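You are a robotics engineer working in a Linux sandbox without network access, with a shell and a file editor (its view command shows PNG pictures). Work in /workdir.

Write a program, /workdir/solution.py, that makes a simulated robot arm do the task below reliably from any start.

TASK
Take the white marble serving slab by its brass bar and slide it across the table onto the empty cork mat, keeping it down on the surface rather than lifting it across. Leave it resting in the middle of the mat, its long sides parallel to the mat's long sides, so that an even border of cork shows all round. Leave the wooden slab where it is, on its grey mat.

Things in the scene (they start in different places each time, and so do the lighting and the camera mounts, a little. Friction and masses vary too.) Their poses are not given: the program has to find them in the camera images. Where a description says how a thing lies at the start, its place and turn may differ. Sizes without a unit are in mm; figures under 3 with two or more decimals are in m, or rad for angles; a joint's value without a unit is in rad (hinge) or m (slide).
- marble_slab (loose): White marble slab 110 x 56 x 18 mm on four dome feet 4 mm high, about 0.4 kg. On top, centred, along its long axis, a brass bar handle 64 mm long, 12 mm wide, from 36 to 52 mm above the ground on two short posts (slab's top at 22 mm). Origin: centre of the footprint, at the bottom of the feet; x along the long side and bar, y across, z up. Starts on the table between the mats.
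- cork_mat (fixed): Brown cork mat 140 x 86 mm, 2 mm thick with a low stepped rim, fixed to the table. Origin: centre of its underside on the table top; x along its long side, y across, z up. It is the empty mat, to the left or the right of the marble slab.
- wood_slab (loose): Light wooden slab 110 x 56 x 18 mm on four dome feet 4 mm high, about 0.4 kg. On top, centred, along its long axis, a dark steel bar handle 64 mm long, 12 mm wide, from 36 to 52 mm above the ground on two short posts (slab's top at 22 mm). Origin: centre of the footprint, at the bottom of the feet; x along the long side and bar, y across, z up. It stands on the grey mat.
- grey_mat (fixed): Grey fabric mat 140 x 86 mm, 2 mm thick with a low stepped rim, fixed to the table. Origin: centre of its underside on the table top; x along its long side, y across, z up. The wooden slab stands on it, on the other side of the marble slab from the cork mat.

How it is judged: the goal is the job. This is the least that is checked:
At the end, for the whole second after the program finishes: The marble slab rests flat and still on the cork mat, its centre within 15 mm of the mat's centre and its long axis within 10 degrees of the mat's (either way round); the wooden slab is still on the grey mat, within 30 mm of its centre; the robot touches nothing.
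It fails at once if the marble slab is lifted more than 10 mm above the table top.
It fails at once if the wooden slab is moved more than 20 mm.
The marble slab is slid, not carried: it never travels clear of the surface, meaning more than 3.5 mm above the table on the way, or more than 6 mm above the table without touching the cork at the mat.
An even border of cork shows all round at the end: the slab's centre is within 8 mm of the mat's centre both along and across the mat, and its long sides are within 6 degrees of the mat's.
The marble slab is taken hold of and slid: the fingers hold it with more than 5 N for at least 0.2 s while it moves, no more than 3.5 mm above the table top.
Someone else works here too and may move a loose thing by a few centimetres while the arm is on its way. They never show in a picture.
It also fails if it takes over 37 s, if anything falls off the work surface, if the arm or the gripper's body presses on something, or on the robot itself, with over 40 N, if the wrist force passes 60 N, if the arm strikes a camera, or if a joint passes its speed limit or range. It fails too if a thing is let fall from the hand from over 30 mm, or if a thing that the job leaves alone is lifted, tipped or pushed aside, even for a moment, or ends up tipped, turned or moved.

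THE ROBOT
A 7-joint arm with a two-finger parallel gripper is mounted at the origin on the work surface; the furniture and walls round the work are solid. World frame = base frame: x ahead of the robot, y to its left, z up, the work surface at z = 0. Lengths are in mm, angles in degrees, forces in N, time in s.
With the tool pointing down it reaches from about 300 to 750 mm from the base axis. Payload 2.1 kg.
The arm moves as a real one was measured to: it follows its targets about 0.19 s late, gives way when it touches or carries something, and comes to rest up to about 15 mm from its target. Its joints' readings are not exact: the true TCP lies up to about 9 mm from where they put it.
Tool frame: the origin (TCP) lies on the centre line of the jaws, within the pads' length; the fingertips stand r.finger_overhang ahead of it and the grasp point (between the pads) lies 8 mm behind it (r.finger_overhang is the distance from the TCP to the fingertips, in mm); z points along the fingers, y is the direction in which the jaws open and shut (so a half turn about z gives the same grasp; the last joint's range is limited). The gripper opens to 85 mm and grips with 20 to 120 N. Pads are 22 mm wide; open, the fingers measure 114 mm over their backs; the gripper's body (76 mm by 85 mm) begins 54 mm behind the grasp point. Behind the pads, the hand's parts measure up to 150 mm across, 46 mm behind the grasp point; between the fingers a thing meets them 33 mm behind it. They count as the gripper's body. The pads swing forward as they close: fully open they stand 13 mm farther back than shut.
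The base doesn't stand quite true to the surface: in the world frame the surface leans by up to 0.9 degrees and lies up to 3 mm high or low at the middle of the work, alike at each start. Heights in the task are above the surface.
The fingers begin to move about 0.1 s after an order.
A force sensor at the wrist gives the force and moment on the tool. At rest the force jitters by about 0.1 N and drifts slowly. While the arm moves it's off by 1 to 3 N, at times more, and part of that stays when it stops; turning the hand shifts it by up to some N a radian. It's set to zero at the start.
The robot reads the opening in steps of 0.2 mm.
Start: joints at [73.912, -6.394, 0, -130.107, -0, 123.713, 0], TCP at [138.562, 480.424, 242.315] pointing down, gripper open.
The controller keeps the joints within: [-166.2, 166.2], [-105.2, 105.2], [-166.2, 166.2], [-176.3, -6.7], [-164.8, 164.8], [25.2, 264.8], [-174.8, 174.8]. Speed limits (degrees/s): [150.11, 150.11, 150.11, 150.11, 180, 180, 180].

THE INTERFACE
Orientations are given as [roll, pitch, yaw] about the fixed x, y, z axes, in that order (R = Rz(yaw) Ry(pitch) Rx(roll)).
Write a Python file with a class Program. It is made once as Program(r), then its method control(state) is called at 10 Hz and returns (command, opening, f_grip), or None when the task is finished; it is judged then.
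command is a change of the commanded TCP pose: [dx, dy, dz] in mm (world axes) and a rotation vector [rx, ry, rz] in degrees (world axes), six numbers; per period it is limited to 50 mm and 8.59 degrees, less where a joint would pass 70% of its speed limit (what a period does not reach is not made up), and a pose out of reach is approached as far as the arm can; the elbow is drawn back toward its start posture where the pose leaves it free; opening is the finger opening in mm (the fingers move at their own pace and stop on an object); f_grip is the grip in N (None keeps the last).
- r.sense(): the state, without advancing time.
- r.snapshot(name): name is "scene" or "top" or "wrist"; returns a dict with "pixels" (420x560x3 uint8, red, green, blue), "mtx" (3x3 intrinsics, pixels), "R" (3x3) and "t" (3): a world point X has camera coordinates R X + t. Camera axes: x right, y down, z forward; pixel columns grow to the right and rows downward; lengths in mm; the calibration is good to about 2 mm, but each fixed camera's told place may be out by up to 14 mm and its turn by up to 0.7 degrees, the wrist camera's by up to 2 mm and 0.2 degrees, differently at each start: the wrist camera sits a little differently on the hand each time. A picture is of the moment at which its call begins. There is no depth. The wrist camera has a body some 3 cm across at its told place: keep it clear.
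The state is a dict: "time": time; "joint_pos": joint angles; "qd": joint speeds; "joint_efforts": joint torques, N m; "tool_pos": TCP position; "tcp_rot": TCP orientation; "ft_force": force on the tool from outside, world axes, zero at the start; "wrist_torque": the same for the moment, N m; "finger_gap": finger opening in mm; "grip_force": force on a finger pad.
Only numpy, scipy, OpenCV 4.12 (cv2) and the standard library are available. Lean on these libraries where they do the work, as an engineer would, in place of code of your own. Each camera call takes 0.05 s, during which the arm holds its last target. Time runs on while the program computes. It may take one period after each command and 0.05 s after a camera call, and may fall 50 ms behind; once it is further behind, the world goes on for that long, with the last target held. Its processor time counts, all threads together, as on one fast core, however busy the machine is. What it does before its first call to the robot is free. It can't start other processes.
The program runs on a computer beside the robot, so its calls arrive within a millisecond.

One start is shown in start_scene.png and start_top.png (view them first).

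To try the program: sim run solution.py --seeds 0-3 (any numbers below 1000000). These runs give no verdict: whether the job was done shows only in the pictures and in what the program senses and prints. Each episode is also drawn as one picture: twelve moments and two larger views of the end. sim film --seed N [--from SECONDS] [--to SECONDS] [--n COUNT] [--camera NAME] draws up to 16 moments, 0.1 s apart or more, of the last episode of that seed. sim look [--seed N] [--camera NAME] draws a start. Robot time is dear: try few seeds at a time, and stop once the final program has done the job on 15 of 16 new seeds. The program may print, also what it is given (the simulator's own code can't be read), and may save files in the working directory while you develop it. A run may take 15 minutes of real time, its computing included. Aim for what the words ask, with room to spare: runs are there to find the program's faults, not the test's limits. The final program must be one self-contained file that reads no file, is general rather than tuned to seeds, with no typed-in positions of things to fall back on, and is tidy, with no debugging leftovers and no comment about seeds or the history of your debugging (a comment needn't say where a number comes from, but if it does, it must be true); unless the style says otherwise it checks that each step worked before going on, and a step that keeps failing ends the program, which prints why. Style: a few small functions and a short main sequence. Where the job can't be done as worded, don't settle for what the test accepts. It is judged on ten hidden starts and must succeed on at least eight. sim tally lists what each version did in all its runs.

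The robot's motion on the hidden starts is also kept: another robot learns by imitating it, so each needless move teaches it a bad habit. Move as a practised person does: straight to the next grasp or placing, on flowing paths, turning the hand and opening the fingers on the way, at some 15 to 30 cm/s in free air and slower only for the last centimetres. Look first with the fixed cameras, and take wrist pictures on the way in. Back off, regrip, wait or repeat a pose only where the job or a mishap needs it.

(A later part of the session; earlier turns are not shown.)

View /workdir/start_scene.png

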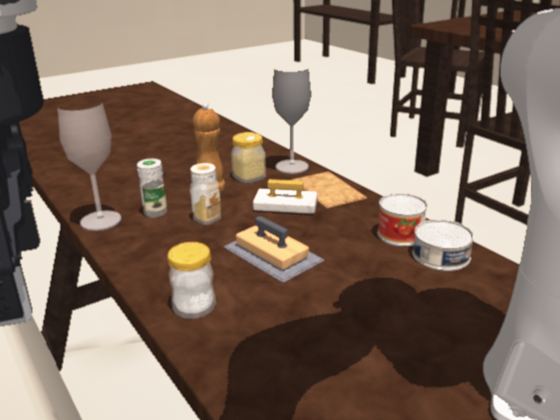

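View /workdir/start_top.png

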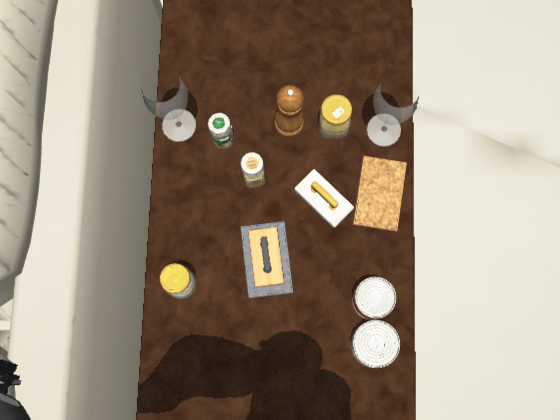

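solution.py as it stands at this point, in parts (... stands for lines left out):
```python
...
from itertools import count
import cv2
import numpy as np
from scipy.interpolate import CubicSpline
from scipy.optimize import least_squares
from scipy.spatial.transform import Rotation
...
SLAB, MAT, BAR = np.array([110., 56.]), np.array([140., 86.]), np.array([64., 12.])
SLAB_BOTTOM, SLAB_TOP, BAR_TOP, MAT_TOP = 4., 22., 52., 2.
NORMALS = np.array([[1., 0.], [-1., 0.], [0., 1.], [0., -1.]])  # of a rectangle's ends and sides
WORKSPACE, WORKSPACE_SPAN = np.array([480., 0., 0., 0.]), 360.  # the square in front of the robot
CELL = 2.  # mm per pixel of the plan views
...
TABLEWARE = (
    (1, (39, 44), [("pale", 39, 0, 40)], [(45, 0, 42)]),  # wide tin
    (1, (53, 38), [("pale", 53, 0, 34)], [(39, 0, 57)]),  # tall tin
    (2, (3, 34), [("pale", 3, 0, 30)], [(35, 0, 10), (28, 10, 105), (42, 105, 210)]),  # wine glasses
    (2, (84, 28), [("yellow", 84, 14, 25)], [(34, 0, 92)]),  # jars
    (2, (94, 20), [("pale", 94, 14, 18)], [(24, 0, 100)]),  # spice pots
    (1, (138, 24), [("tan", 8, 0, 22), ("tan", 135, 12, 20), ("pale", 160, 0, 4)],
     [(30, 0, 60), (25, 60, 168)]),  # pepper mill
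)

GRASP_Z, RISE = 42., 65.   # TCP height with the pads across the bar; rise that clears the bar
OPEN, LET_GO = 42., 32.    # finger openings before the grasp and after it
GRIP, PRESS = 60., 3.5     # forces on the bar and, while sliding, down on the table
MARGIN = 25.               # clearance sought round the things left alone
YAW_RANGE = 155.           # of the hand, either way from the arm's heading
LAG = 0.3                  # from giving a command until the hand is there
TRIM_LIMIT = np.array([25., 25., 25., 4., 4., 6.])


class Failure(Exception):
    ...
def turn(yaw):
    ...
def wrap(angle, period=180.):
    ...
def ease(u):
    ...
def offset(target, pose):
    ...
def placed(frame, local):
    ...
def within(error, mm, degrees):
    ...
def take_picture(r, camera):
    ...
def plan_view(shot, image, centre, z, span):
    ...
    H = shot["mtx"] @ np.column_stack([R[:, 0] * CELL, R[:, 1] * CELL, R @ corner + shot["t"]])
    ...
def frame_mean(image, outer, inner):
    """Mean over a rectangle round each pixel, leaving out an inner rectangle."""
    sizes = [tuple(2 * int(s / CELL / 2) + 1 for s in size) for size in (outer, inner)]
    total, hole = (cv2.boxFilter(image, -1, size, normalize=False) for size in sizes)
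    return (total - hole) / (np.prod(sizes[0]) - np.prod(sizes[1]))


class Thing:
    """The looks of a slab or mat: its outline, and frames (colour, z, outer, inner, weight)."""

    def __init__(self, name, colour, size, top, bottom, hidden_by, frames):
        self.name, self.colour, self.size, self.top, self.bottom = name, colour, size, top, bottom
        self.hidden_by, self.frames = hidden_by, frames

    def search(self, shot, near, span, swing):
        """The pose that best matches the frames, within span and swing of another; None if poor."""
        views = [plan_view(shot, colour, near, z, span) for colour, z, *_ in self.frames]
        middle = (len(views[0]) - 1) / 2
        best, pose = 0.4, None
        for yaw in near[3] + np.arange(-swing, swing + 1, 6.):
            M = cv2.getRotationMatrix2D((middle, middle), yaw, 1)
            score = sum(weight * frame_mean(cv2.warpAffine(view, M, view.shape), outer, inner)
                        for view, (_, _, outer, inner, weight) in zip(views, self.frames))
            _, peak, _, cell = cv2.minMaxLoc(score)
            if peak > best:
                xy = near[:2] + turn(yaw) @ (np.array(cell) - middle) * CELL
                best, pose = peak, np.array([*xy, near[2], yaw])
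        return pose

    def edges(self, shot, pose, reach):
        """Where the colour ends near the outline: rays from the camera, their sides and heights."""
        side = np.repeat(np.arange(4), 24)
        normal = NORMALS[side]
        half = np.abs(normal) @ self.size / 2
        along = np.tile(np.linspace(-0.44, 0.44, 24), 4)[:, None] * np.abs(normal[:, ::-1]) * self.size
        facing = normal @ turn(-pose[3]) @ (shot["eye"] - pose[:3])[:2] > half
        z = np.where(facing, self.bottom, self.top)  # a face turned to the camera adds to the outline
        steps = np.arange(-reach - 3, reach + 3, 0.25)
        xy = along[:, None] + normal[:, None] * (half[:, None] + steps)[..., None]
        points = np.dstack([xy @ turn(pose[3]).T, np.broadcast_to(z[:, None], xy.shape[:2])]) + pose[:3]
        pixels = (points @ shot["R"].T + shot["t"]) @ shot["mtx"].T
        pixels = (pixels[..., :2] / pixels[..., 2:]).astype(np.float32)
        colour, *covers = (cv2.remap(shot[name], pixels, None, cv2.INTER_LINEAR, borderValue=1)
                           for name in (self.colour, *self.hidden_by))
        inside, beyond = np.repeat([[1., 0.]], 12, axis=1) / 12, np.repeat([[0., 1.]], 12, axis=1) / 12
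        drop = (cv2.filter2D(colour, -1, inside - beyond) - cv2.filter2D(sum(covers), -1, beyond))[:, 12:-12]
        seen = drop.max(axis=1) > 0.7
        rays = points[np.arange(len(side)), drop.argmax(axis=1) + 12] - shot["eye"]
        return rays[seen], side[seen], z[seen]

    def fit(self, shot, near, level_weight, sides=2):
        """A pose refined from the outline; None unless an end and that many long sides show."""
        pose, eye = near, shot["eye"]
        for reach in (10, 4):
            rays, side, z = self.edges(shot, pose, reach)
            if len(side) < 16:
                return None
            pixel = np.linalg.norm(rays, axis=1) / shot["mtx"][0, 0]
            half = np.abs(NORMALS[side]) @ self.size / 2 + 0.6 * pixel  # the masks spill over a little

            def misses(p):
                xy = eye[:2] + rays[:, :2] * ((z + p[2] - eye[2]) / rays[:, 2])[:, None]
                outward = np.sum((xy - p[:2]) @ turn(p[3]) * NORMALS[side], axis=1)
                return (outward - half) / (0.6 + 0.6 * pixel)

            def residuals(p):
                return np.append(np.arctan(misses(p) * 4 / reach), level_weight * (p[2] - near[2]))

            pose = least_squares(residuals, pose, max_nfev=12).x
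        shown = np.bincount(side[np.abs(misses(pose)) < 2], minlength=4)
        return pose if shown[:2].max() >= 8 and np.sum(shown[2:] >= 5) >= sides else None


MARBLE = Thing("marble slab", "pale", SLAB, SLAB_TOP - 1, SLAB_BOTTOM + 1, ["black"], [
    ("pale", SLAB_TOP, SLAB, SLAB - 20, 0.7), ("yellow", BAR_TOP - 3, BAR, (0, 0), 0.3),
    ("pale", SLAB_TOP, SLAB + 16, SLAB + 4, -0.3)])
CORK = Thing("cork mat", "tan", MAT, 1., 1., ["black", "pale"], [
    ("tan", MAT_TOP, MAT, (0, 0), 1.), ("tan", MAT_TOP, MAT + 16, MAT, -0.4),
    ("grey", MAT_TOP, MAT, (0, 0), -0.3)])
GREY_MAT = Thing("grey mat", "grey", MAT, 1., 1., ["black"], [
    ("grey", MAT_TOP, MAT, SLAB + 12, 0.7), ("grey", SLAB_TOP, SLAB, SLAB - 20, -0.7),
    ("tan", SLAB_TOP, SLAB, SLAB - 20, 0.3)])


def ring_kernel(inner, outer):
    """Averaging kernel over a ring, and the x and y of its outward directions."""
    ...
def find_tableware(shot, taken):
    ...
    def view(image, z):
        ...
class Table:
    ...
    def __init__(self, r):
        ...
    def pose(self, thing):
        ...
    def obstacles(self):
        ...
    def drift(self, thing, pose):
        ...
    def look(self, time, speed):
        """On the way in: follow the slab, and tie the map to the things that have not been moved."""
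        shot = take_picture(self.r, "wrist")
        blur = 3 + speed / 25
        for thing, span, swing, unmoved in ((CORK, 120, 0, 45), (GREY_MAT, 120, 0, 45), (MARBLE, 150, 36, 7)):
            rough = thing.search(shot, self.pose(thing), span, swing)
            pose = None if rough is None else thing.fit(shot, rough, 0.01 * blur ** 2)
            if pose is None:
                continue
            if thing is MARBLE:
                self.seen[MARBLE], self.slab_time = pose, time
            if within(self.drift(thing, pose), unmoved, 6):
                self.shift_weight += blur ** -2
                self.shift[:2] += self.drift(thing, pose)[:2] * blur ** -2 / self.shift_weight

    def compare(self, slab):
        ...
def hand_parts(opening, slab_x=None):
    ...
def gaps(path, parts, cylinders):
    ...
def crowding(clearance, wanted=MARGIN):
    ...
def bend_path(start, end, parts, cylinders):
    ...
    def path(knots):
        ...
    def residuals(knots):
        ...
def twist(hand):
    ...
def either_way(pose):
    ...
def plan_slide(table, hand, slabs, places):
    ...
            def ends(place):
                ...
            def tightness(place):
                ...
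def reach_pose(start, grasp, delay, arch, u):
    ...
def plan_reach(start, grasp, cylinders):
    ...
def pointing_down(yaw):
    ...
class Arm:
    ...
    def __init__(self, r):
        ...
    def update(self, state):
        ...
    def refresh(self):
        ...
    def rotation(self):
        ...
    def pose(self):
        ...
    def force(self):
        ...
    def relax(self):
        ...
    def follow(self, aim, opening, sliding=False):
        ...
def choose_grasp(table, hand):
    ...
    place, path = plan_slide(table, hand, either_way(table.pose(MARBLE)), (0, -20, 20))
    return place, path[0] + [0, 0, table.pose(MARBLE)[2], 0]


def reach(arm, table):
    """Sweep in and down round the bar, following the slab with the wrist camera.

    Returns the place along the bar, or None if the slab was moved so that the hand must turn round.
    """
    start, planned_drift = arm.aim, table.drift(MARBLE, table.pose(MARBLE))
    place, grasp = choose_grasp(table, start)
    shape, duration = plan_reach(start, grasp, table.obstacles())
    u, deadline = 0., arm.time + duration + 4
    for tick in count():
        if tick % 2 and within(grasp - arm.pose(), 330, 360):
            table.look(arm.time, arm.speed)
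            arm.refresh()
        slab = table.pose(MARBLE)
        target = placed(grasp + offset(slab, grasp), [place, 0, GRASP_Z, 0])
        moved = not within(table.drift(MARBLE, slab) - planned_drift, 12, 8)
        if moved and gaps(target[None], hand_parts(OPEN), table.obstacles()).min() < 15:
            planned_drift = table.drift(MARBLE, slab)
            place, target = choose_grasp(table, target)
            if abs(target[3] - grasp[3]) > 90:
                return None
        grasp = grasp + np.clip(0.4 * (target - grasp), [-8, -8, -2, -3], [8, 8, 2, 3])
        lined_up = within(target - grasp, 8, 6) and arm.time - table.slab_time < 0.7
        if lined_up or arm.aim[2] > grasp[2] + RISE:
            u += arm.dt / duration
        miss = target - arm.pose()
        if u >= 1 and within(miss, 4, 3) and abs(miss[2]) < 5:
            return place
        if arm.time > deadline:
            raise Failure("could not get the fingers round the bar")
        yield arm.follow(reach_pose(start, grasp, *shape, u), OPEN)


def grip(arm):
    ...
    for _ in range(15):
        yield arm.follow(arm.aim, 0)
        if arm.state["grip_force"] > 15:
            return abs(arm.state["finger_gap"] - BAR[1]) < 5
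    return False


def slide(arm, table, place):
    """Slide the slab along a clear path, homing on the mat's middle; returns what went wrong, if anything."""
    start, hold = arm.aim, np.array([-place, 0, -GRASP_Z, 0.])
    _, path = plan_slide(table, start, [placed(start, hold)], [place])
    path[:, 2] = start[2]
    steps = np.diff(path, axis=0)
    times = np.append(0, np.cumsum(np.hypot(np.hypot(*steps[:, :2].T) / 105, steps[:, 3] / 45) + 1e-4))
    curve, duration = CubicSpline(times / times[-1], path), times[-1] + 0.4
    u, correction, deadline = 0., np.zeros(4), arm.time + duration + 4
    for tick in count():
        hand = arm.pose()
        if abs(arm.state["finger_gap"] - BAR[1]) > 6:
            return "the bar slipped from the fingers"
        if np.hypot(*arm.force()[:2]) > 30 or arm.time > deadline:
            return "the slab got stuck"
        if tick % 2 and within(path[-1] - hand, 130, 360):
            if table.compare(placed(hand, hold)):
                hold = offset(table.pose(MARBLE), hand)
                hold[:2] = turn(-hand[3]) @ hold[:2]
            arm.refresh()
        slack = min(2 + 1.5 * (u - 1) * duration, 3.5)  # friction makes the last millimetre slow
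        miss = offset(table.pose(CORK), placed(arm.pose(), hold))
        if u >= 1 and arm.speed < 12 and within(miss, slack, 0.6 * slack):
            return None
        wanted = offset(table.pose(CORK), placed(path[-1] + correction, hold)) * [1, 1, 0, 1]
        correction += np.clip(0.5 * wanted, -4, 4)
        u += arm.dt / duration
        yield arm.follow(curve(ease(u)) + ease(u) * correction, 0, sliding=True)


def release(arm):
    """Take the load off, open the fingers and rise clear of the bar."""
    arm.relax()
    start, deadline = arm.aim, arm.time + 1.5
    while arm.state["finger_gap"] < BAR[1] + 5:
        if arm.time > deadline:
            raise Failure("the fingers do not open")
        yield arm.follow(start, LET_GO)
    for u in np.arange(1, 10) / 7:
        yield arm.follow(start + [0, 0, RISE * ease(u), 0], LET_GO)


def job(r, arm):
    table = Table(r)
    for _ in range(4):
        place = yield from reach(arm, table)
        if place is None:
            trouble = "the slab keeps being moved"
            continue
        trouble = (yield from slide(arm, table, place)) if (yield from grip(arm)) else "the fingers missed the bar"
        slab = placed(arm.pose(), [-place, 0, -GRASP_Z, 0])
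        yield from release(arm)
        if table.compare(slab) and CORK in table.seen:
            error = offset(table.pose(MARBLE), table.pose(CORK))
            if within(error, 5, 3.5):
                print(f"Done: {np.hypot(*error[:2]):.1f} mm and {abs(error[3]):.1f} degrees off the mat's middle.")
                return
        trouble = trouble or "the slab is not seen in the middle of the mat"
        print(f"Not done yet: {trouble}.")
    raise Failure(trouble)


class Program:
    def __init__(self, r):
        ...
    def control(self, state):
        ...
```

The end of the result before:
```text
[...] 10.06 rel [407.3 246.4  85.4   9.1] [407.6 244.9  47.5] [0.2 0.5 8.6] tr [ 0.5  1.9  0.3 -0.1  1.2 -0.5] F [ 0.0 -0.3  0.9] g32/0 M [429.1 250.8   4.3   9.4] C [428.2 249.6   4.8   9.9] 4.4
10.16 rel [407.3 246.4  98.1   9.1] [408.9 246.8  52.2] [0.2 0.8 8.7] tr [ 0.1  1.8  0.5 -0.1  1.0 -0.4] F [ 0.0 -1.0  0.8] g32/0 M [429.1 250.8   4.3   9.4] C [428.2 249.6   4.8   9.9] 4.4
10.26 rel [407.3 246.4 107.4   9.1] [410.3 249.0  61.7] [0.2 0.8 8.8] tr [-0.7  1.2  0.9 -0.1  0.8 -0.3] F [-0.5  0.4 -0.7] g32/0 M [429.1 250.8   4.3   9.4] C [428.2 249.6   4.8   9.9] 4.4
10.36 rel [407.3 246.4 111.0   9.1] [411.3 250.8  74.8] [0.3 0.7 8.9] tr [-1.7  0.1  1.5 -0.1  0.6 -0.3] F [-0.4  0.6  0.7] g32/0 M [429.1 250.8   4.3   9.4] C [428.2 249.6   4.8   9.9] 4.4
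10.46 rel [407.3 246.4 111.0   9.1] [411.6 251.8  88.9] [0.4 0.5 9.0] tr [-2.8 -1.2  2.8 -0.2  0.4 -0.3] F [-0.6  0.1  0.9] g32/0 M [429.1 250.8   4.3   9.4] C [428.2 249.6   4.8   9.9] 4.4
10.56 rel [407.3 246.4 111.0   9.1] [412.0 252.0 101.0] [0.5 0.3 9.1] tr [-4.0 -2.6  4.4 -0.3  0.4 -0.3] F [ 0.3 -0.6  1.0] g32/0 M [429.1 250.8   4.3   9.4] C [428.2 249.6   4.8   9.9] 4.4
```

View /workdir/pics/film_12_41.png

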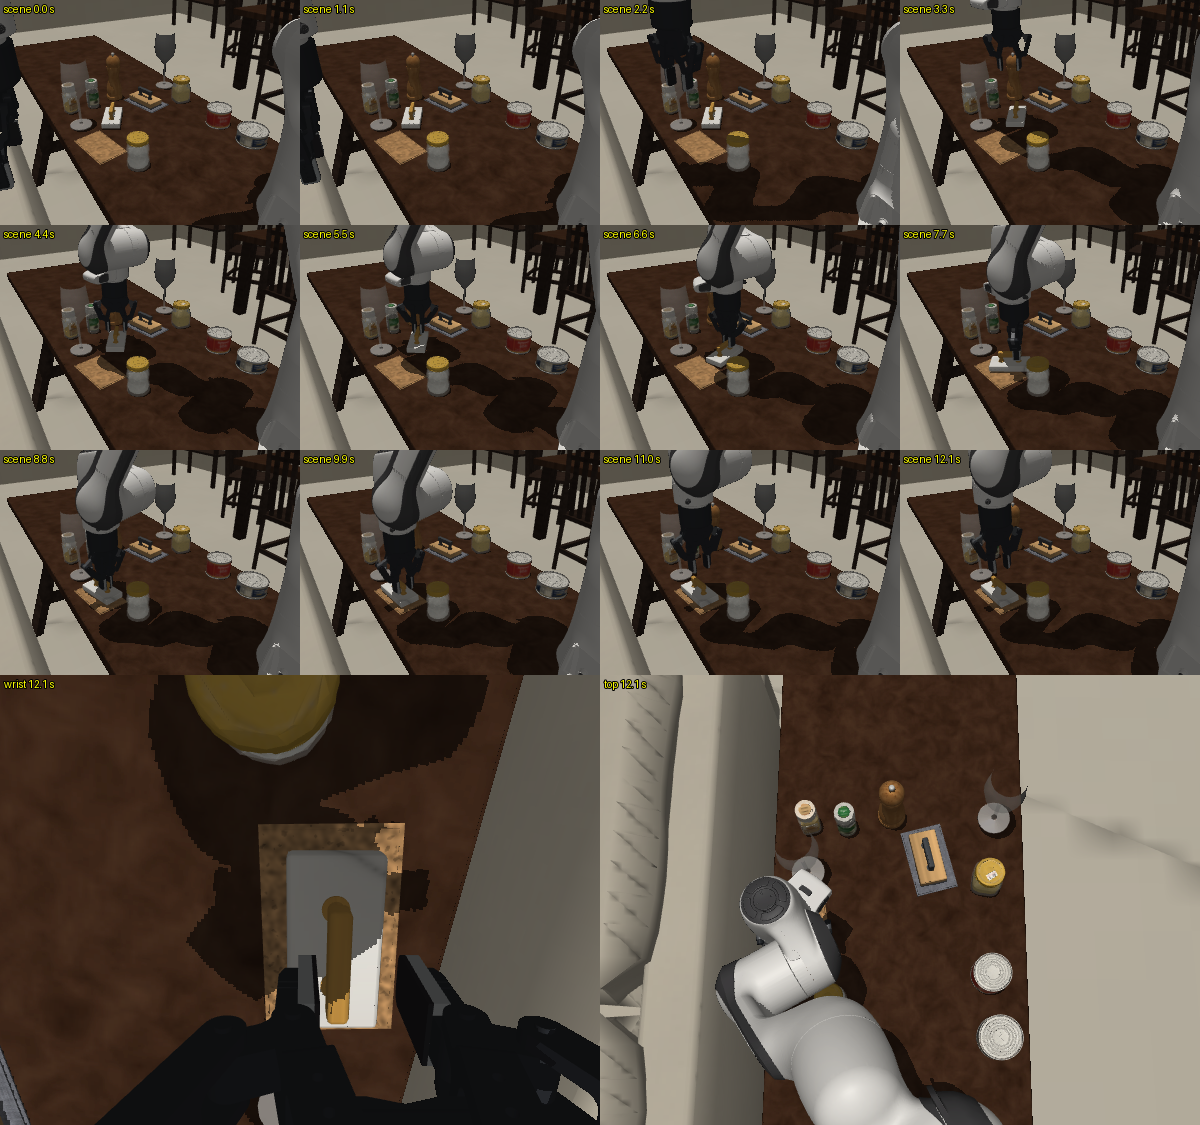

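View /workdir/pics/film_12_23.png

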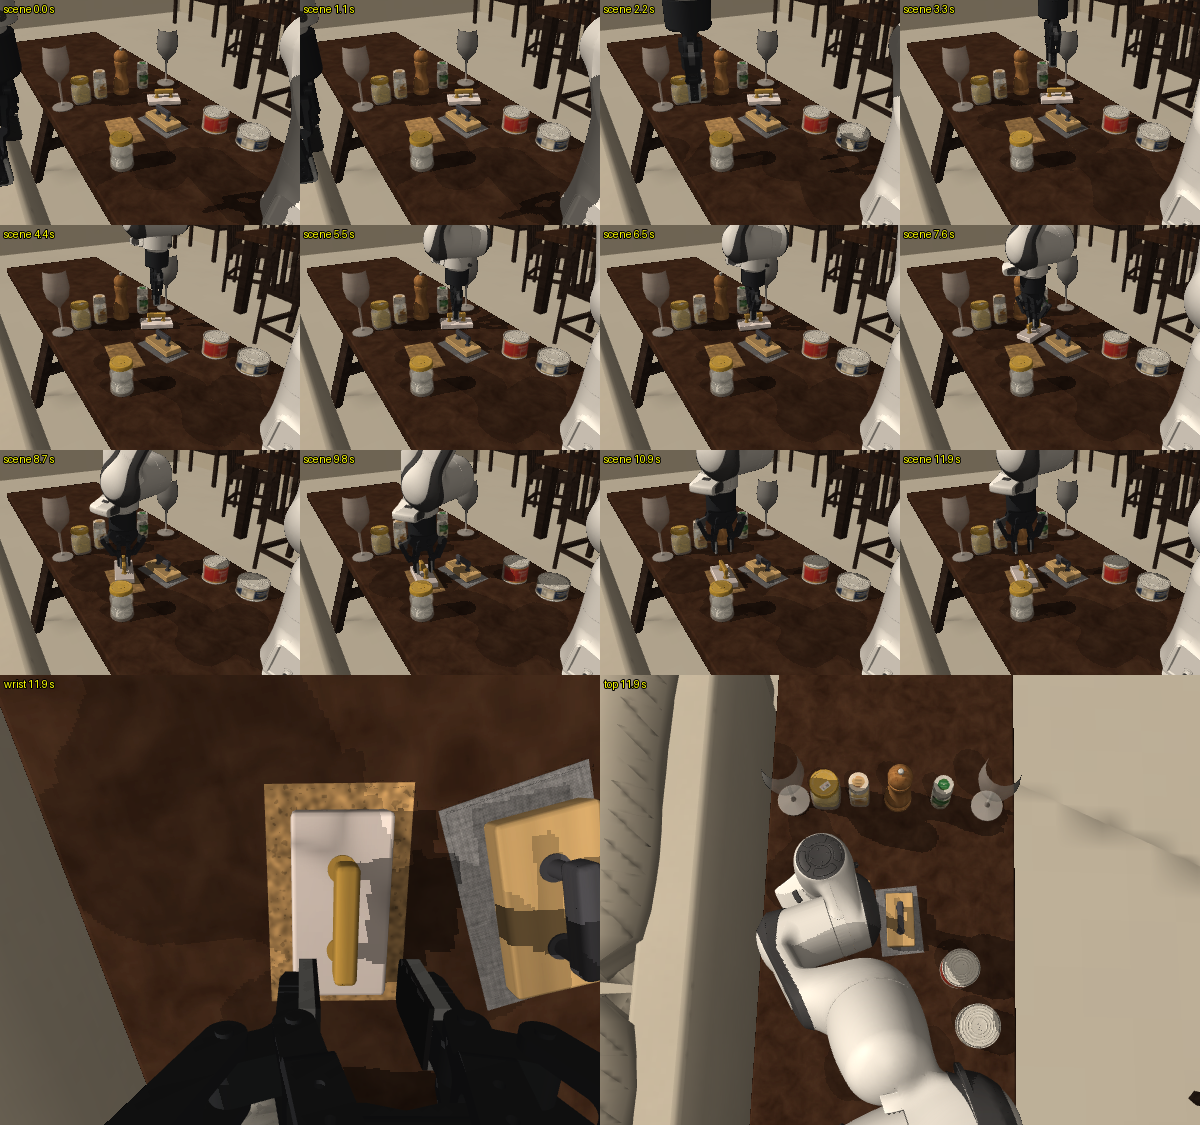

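```bash
cd /workdir; python3 - <<'E'
s=open('solution.py').read()
def rep(a,b):
    global s
    assert s.count(a)==1,a;s=s.replace(a,b)
def sub(a,b,new):
    global s
    i=s.index(a);j=s.index(b,i) if b else len(s);s=s[:i]+new+s[j:]
rep('"grey", MAT, 1., 1., ["black"]','"grey", MAT, 1., 1., ["black", "tan"]')
rep('''        blur = 3 + speed / 25
''','''        blur = 3 + speed / 25
        self.shift_weight *= 0.6  # the arm's own error changes on the way, so late pictures count most
''')
rep('''        if arm.time > deadline:
            raise Failure("could not get''','''        if np.linalg.norm(arm.force()) > 20:
            yield from release(arm)
            return None
        if arm.time > deadline:
            raise Failure("could not get''')
rep('or None if the slab was moved so that the hand must turn round.','or None if the hand met something or has to turn round.')
rep('"the slab keeps being moved"','"the way to the bar keeps being blocked"')
sub('def slide(','def release(','''def time_path(path):
    """Pose along a path as a function of time, with a brisk start and a gentle stop; and the duration."""
    steps = np.diff(path, axis=0)
    length = np.append(0, np.cumsum(np.hypot(np.hypot(*steps[:, :2].T) / SLIDE_SPEED, steps[:, 3] / SLIDE_TURN)))
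    start, stop = 0.4, 0.9
    duration = max(length[-1] + (start + stop) / 2, 0.8)
    times = np.linspace(0, duration, 100)
    done = np.cumsum(np.minimum(np.minimum(times / start, (duration - times) / stop), 1))
    curve = CubicSpline(length / (length[-1] + 1e-9) + np.linspace(0, 1e-6, len(path)), path)
    return lambda time: curve(np.interp(time, times, done / done[-1]) * curve.x[-1]), duration


def slide(arm, table, place):
    """Slide the slab along a clear path, homing on the mat's middle; returns what went wrong, if anything."""
    start, hold = arm.aim, np.array([-place, 0, -GRASP_Z, 0.])
    _, path = plan_slide(table, start, [placed(start, hold)], [place])
    path[:, 2] = start[2]
    pose_at, duration = time_path(path)
    time, correction = 0., np.zeros(4)
    for tick in count():
        hand = arm.pose()
        if abs(arm.state["finger_gap"] - BAR[1]) > 6:
            return "the bar slipped from the fingers"
        if np.hypot(*arm.force()[:2]) > 35 or time > duration + 4:
            return "the slab got stuck"
        if tick % 2 and within(path[-1] - hand, 110, 60):
            if table.compare(placed(hand, hold)):
                hold = offset(table.pose(MARBLE), hand)
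                hold[:2] = turn(-hand[3]) @ hold[:2]
            arm.refresh()
        slack = min(2 + 1.5 * (time - duration), 3.5)  # friction makes the last millimetre slow
        miss = offset(table.pose(CORK), placed(arm.pose(), hold))
        if time >= duration and arm.speed < 12 and within(miss, slack, 0.6 * slack):
            return None
        wanted = offset(table.pose(CORK), placed(path[-1] + correction, hold)) * [1, 1, 0, 1]
        correction += np.clip(0.5 * wanted, -4, 4)
        time += arm.dt
        yield arm.follow(pose_at(time) + ease(time / duration) * correction, 0, sliding=True)


''')
rep('MARGIN = 25. ','SLIDE_SPEED, SLIDE_TURN = 135., 60.  # mm/s and degrees/s\nMARGIN = 25. ')
open('solution.py','w').write(s)
E
for s in $(seq 42 83); do f=$(sim look --seed $s --camera top | cut -d' ' -f2); mv $f looks/top_$s.png; done
python3 t3.py 42
python3 - <<'E'
import pickle,glob
from solution import *
for f in sorted(glob.glob('d/[0-9]*.pkl')):
    L=pickle.load(open(f,'rb'));o=[]
    for c,st,s in L['shots']:
        if c!='wrist' or st['finger_gap']>13:continue
        p=s['pixels'][150:260,240:380].reshape(-1,3).astype(float);q=p[:,2]/(p[:,0]+1);m=(q>.72)&(p[:,2]>60)
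        o.append([*np.percentile(q[m],[10,50]),np.percentile((p[:,1]-p[:,2])[m],90)])
    print(f,np.round(np.min(o,0),2),np.round(np.max(o,0),2))
E
```

View /workdir/m0.png

View /workdir/m1.png

```text
42 24 0 [524.  87.  42.  -1.] [528. 230.  42.   1.] gap start/min/end [42. 42. 77.] reach 0.30 3.8 31 cpu 0.01
43 24 0 [554. 148.  42.  62.] [409. 268.  42.  11.] gap start/min/end [43. 43. 54.] reach 0.30 3.7 49 cpu 0.01
44 24 0 [548.  78.  42.  18.] [467. 210.  42.  14.] gap start/min/end [47. 47. 88.] reach 0.30 4.0 47 cpu 0.00
45 24 0 [573.  44.  42.  10.] [572. 156.  42.  10.] gap start/min/end [15. 15. 26.] reach 0.30 4.2 15 cpu 0.00
46 24 0 [510. 167.  42. -48.] [626. 146.  42.   4.] gap start/min/end [57. 15. 15.] reach 0.30 3.4 74 cpu 0.01
47 24 0 [462.  70.  42.  -8.] [463. 212.  42. -10.] gap start/min/end [51. 51. 62.] reach 0.30 3.6 68 cpu 0.00
48 24 0 [500.  40.  42.   0.] [485. 107.  42.   8.] gap start/min/end [30. 30. 59.] reach 0.30 3.9 20 cpu 0.01
49 24 20 [593.  62.  42. -73.] [594. 241.  42.   1.] gap start/min/end [20. 17. 17.] reach 0.30 4.3 17 cpu 0.08
50 24 0 [468.   4.  42.  19.] [538. 131.  42.  13.] gap start/min/end [30. 20. 20.] reach 0.30 4.0 20 cpu 0.00
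51 24 0 [581. 106.  42.  -0.] [550. -51.  42.  -9.] gap start/min/end [40. 40. 43.] reach 0.30 4.0 40 cpu 0.01
52 24 0 [481.  79.  42.  60.] [426. -96.  42. -14.] gap start/min/end [38. 22. 57.] reach 0.30 3.6 49 cpu 0.02
53 24 0 [578. -51.  42. -53.] [444.  42.  42.  12.] gap start/min/end [29. 21. 59.] reach 0.44 4.8 38 cpu 0.03
54 24 -20 [573.  42.  42. -52.] [ 514. -108.   42.    2.] gap start/min/end [14. 14. 61.] reach 0.30 4.3 11 cpu 0.02
55 24 0 [554. 123.  42.  37.] [525. -69.  42.   1.] gap start/min/end [36. 31. 58.] reach 0.30 3.8 25 cpu 0.01
56 24 -20 [463. 183.  42. -59.] [560. 275.  42.   8.] gap start/min/end [62. 17. 17.] reach 0.30 3.7 62 cpu 0.01
57 24 0 [542.  46.  42.  55.] [487. 255.  42.  -9.] gap start/min/end [46. 46. 62.] reach 0.30 4.1 46 cpu 0.01
58 24 0 [593.  75.  42.   5.] [441. -32.  42.  -9.] gap start/min/end [22. 20. 22.] reach 0.30 4.2 18 cpu 0.05
59 24 0 [523. 190.  42.  43.] [512. -89.  42.   4.] gap start/min/end [16. 13. 71.] reach 0.30 3.3 13 cpu 0.08
60 24 0 [470. 116.  42.  34.] [543.  27.  42.  13.] gap start/min/end [26. 26. 45.] reach 0.30 3.4 20 cpu 0.00
61 24 -20 [427. 154.  42. -12.] [581. -98.  42.   7.] gap start/min/end [41.  6.  6.] reach 0.30 3.0 39 cpu 0.01
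62 24 -20 [478.  79.  42.  30.] [484. -63.  42.  -9.] gap start/min/end [30. 20. 43.] reach 0.30 3.6 25 cpu 0.05
63 24 0 [485.  67.  42.   0.] [466. -82.  42.  -0.] gap start/min/end [62. 40. 40.] reach 0.30 3.7 57 cpu 0.01
64 24 0 [507. 101.  42.   3.] [505. -89.  42.  -6.] gap start/min/end [46. 23. 23.] reach 0.30 3.6 46 cpu 0.01
65 24 0 [566. 207.  42.  59.] [554. -61.  42.  -8.] gap start/min/end [31. 22. 31.] reach 0.30 3.5 31 cpu 0.01
66 24 0 [515.  10.  42. -63.] [ 537. -118.   42.    4.] gap start/min/end [50. 13. 13.] reach 0.51 4.2 36 cpu 0.01
67 24 0 [499.  47.  42. -10.] [ 436. -102.   42.   -6.] gap start/min/end [91. 23. 23.] reach 0.30 3.9 95 cpu 0.01
68 24 0 [487.  88.  42.  -6.] [486. 245.  42.   1.] gap start/min/end [43. 43. 90.] reach 0.30 3.6 40 cpu 0.00
69 24 0 [507.  90.  42.  37.] [438. 235.  42.   7.] gap start/min/end [34. 34. 35.] reach 0.30 3.7 23 cpu 0.01
70 24 0 [462.  98.  42.  19.] [476. 257.  42.  20.] gap start/min/end [43. 43. 72.] reach 0.30 3.5 40 cpu 0.00
71 24 0 [574.  65.  42.  -2.] [483. 162.  42.   3.] gap start/min/end [29. 29. 49.] reach 0.30 4.1 38 cpu 0.00
72 24 -20 [605.  -7.  42.  76.] [517. -80.  42. -11.] gap start/min/end [ 9.  9. 65.] reach 0.30 4.7 6 cpu 0.01
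73 24 0 [410. 153.  42.  28.] [530. -22.  42.  18.] gap start/min/end [34. 22. 22.] reach 0.30 2.9 24 cpu 0.00
74 24 0 [599. 108.  42. -67.] [480. -67.  42.   2.] gap start/min/end [29. 29. 73.] reach 0.30 4.1 25 cpu 0.01
75 24 -20 [424. 137.  42.  73.] [533. 209.  42.  10.] gap start/min/end [20. 20. 29.] reach 0.30 3.1 20 cpu 0.07
76 24 0 [ 557.  130.   42. -102.] [509. 261.  42.   6.] gap start/min/end [28. 28. 62.] reach 0.30 4.9 33 cpu 0.01
77 24 -20 [540. 109.  42. -84.] [455.  -5.  42.  -5.] gap start/min/end [24. 24. 28.] reach 0.30 4.4 20 cpu 0.02
78 24 -20 [589.  97.  42.  84.] [414. -60.  42.   9.] gap start/min/end [ 1.  1. 51.] reach 0.30 4.1 1 cpu 0.16
79 24 0 [432. 137.  42.  26.] [500. -24.  42. -15.] gap start/min/end [53. 37. 55.] reach 0.30 3.1 72 cpu 0.01
80 24 0 [462. 102.  42.   5.] [498. -52.  42.   6.] gap start/min/end [40. 40. 62.] reach 0.30 3.4 28 cpu 0.00
81 24 0 [519.  38.  42. -83.] [561. -57.  42.   4.] gap start/min/end [22. 22. 28.] reach 0.30 4.4 16 cpu 0.02
82 24 0 [469.  84.  42.  14.] [499. -38.  42.  13.] gap start/min/end [76. 71. 71.] reach 0.30 3.6 73 cpu 0.01
83 24 0 [498.  54.  42.  91.] [553. 244.  42. 175.] gap start/min/end [33. 27. 27.] reach 0.30 3.8 46 cpu 0.01
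d/426_24.pkl [0.93 0.99 5.  ] [0.94 0.99 6.  ]
d/475_71.pkl [1. 1. 2.] [1. 1. 4.]
d/477_62.pkl [0.93 0.95 8.  ] [0.95 0.96 9.  ]
d/493_113.pkl [0.95 0.97 3.  ] [0.97 0.98 3.  ]
d/521_167.pkl [0.97 0.98 3.  ] [0.98 0.99 3.  ]
d/522_168.pkl [0.97 0.98 2.  ] [0.99 0.99 3.  ]
d/527_82.pkl [0.95 0.97 3.  ] [0.96 0.98 4.  ]
d/543_-40.pkl [0.88 0.96 7.  ] [0.92 0.96 9.  ]
d/573_100.pkl [0.81 0.97 4.  ] [ 0.97  0.98 44.  ]
```

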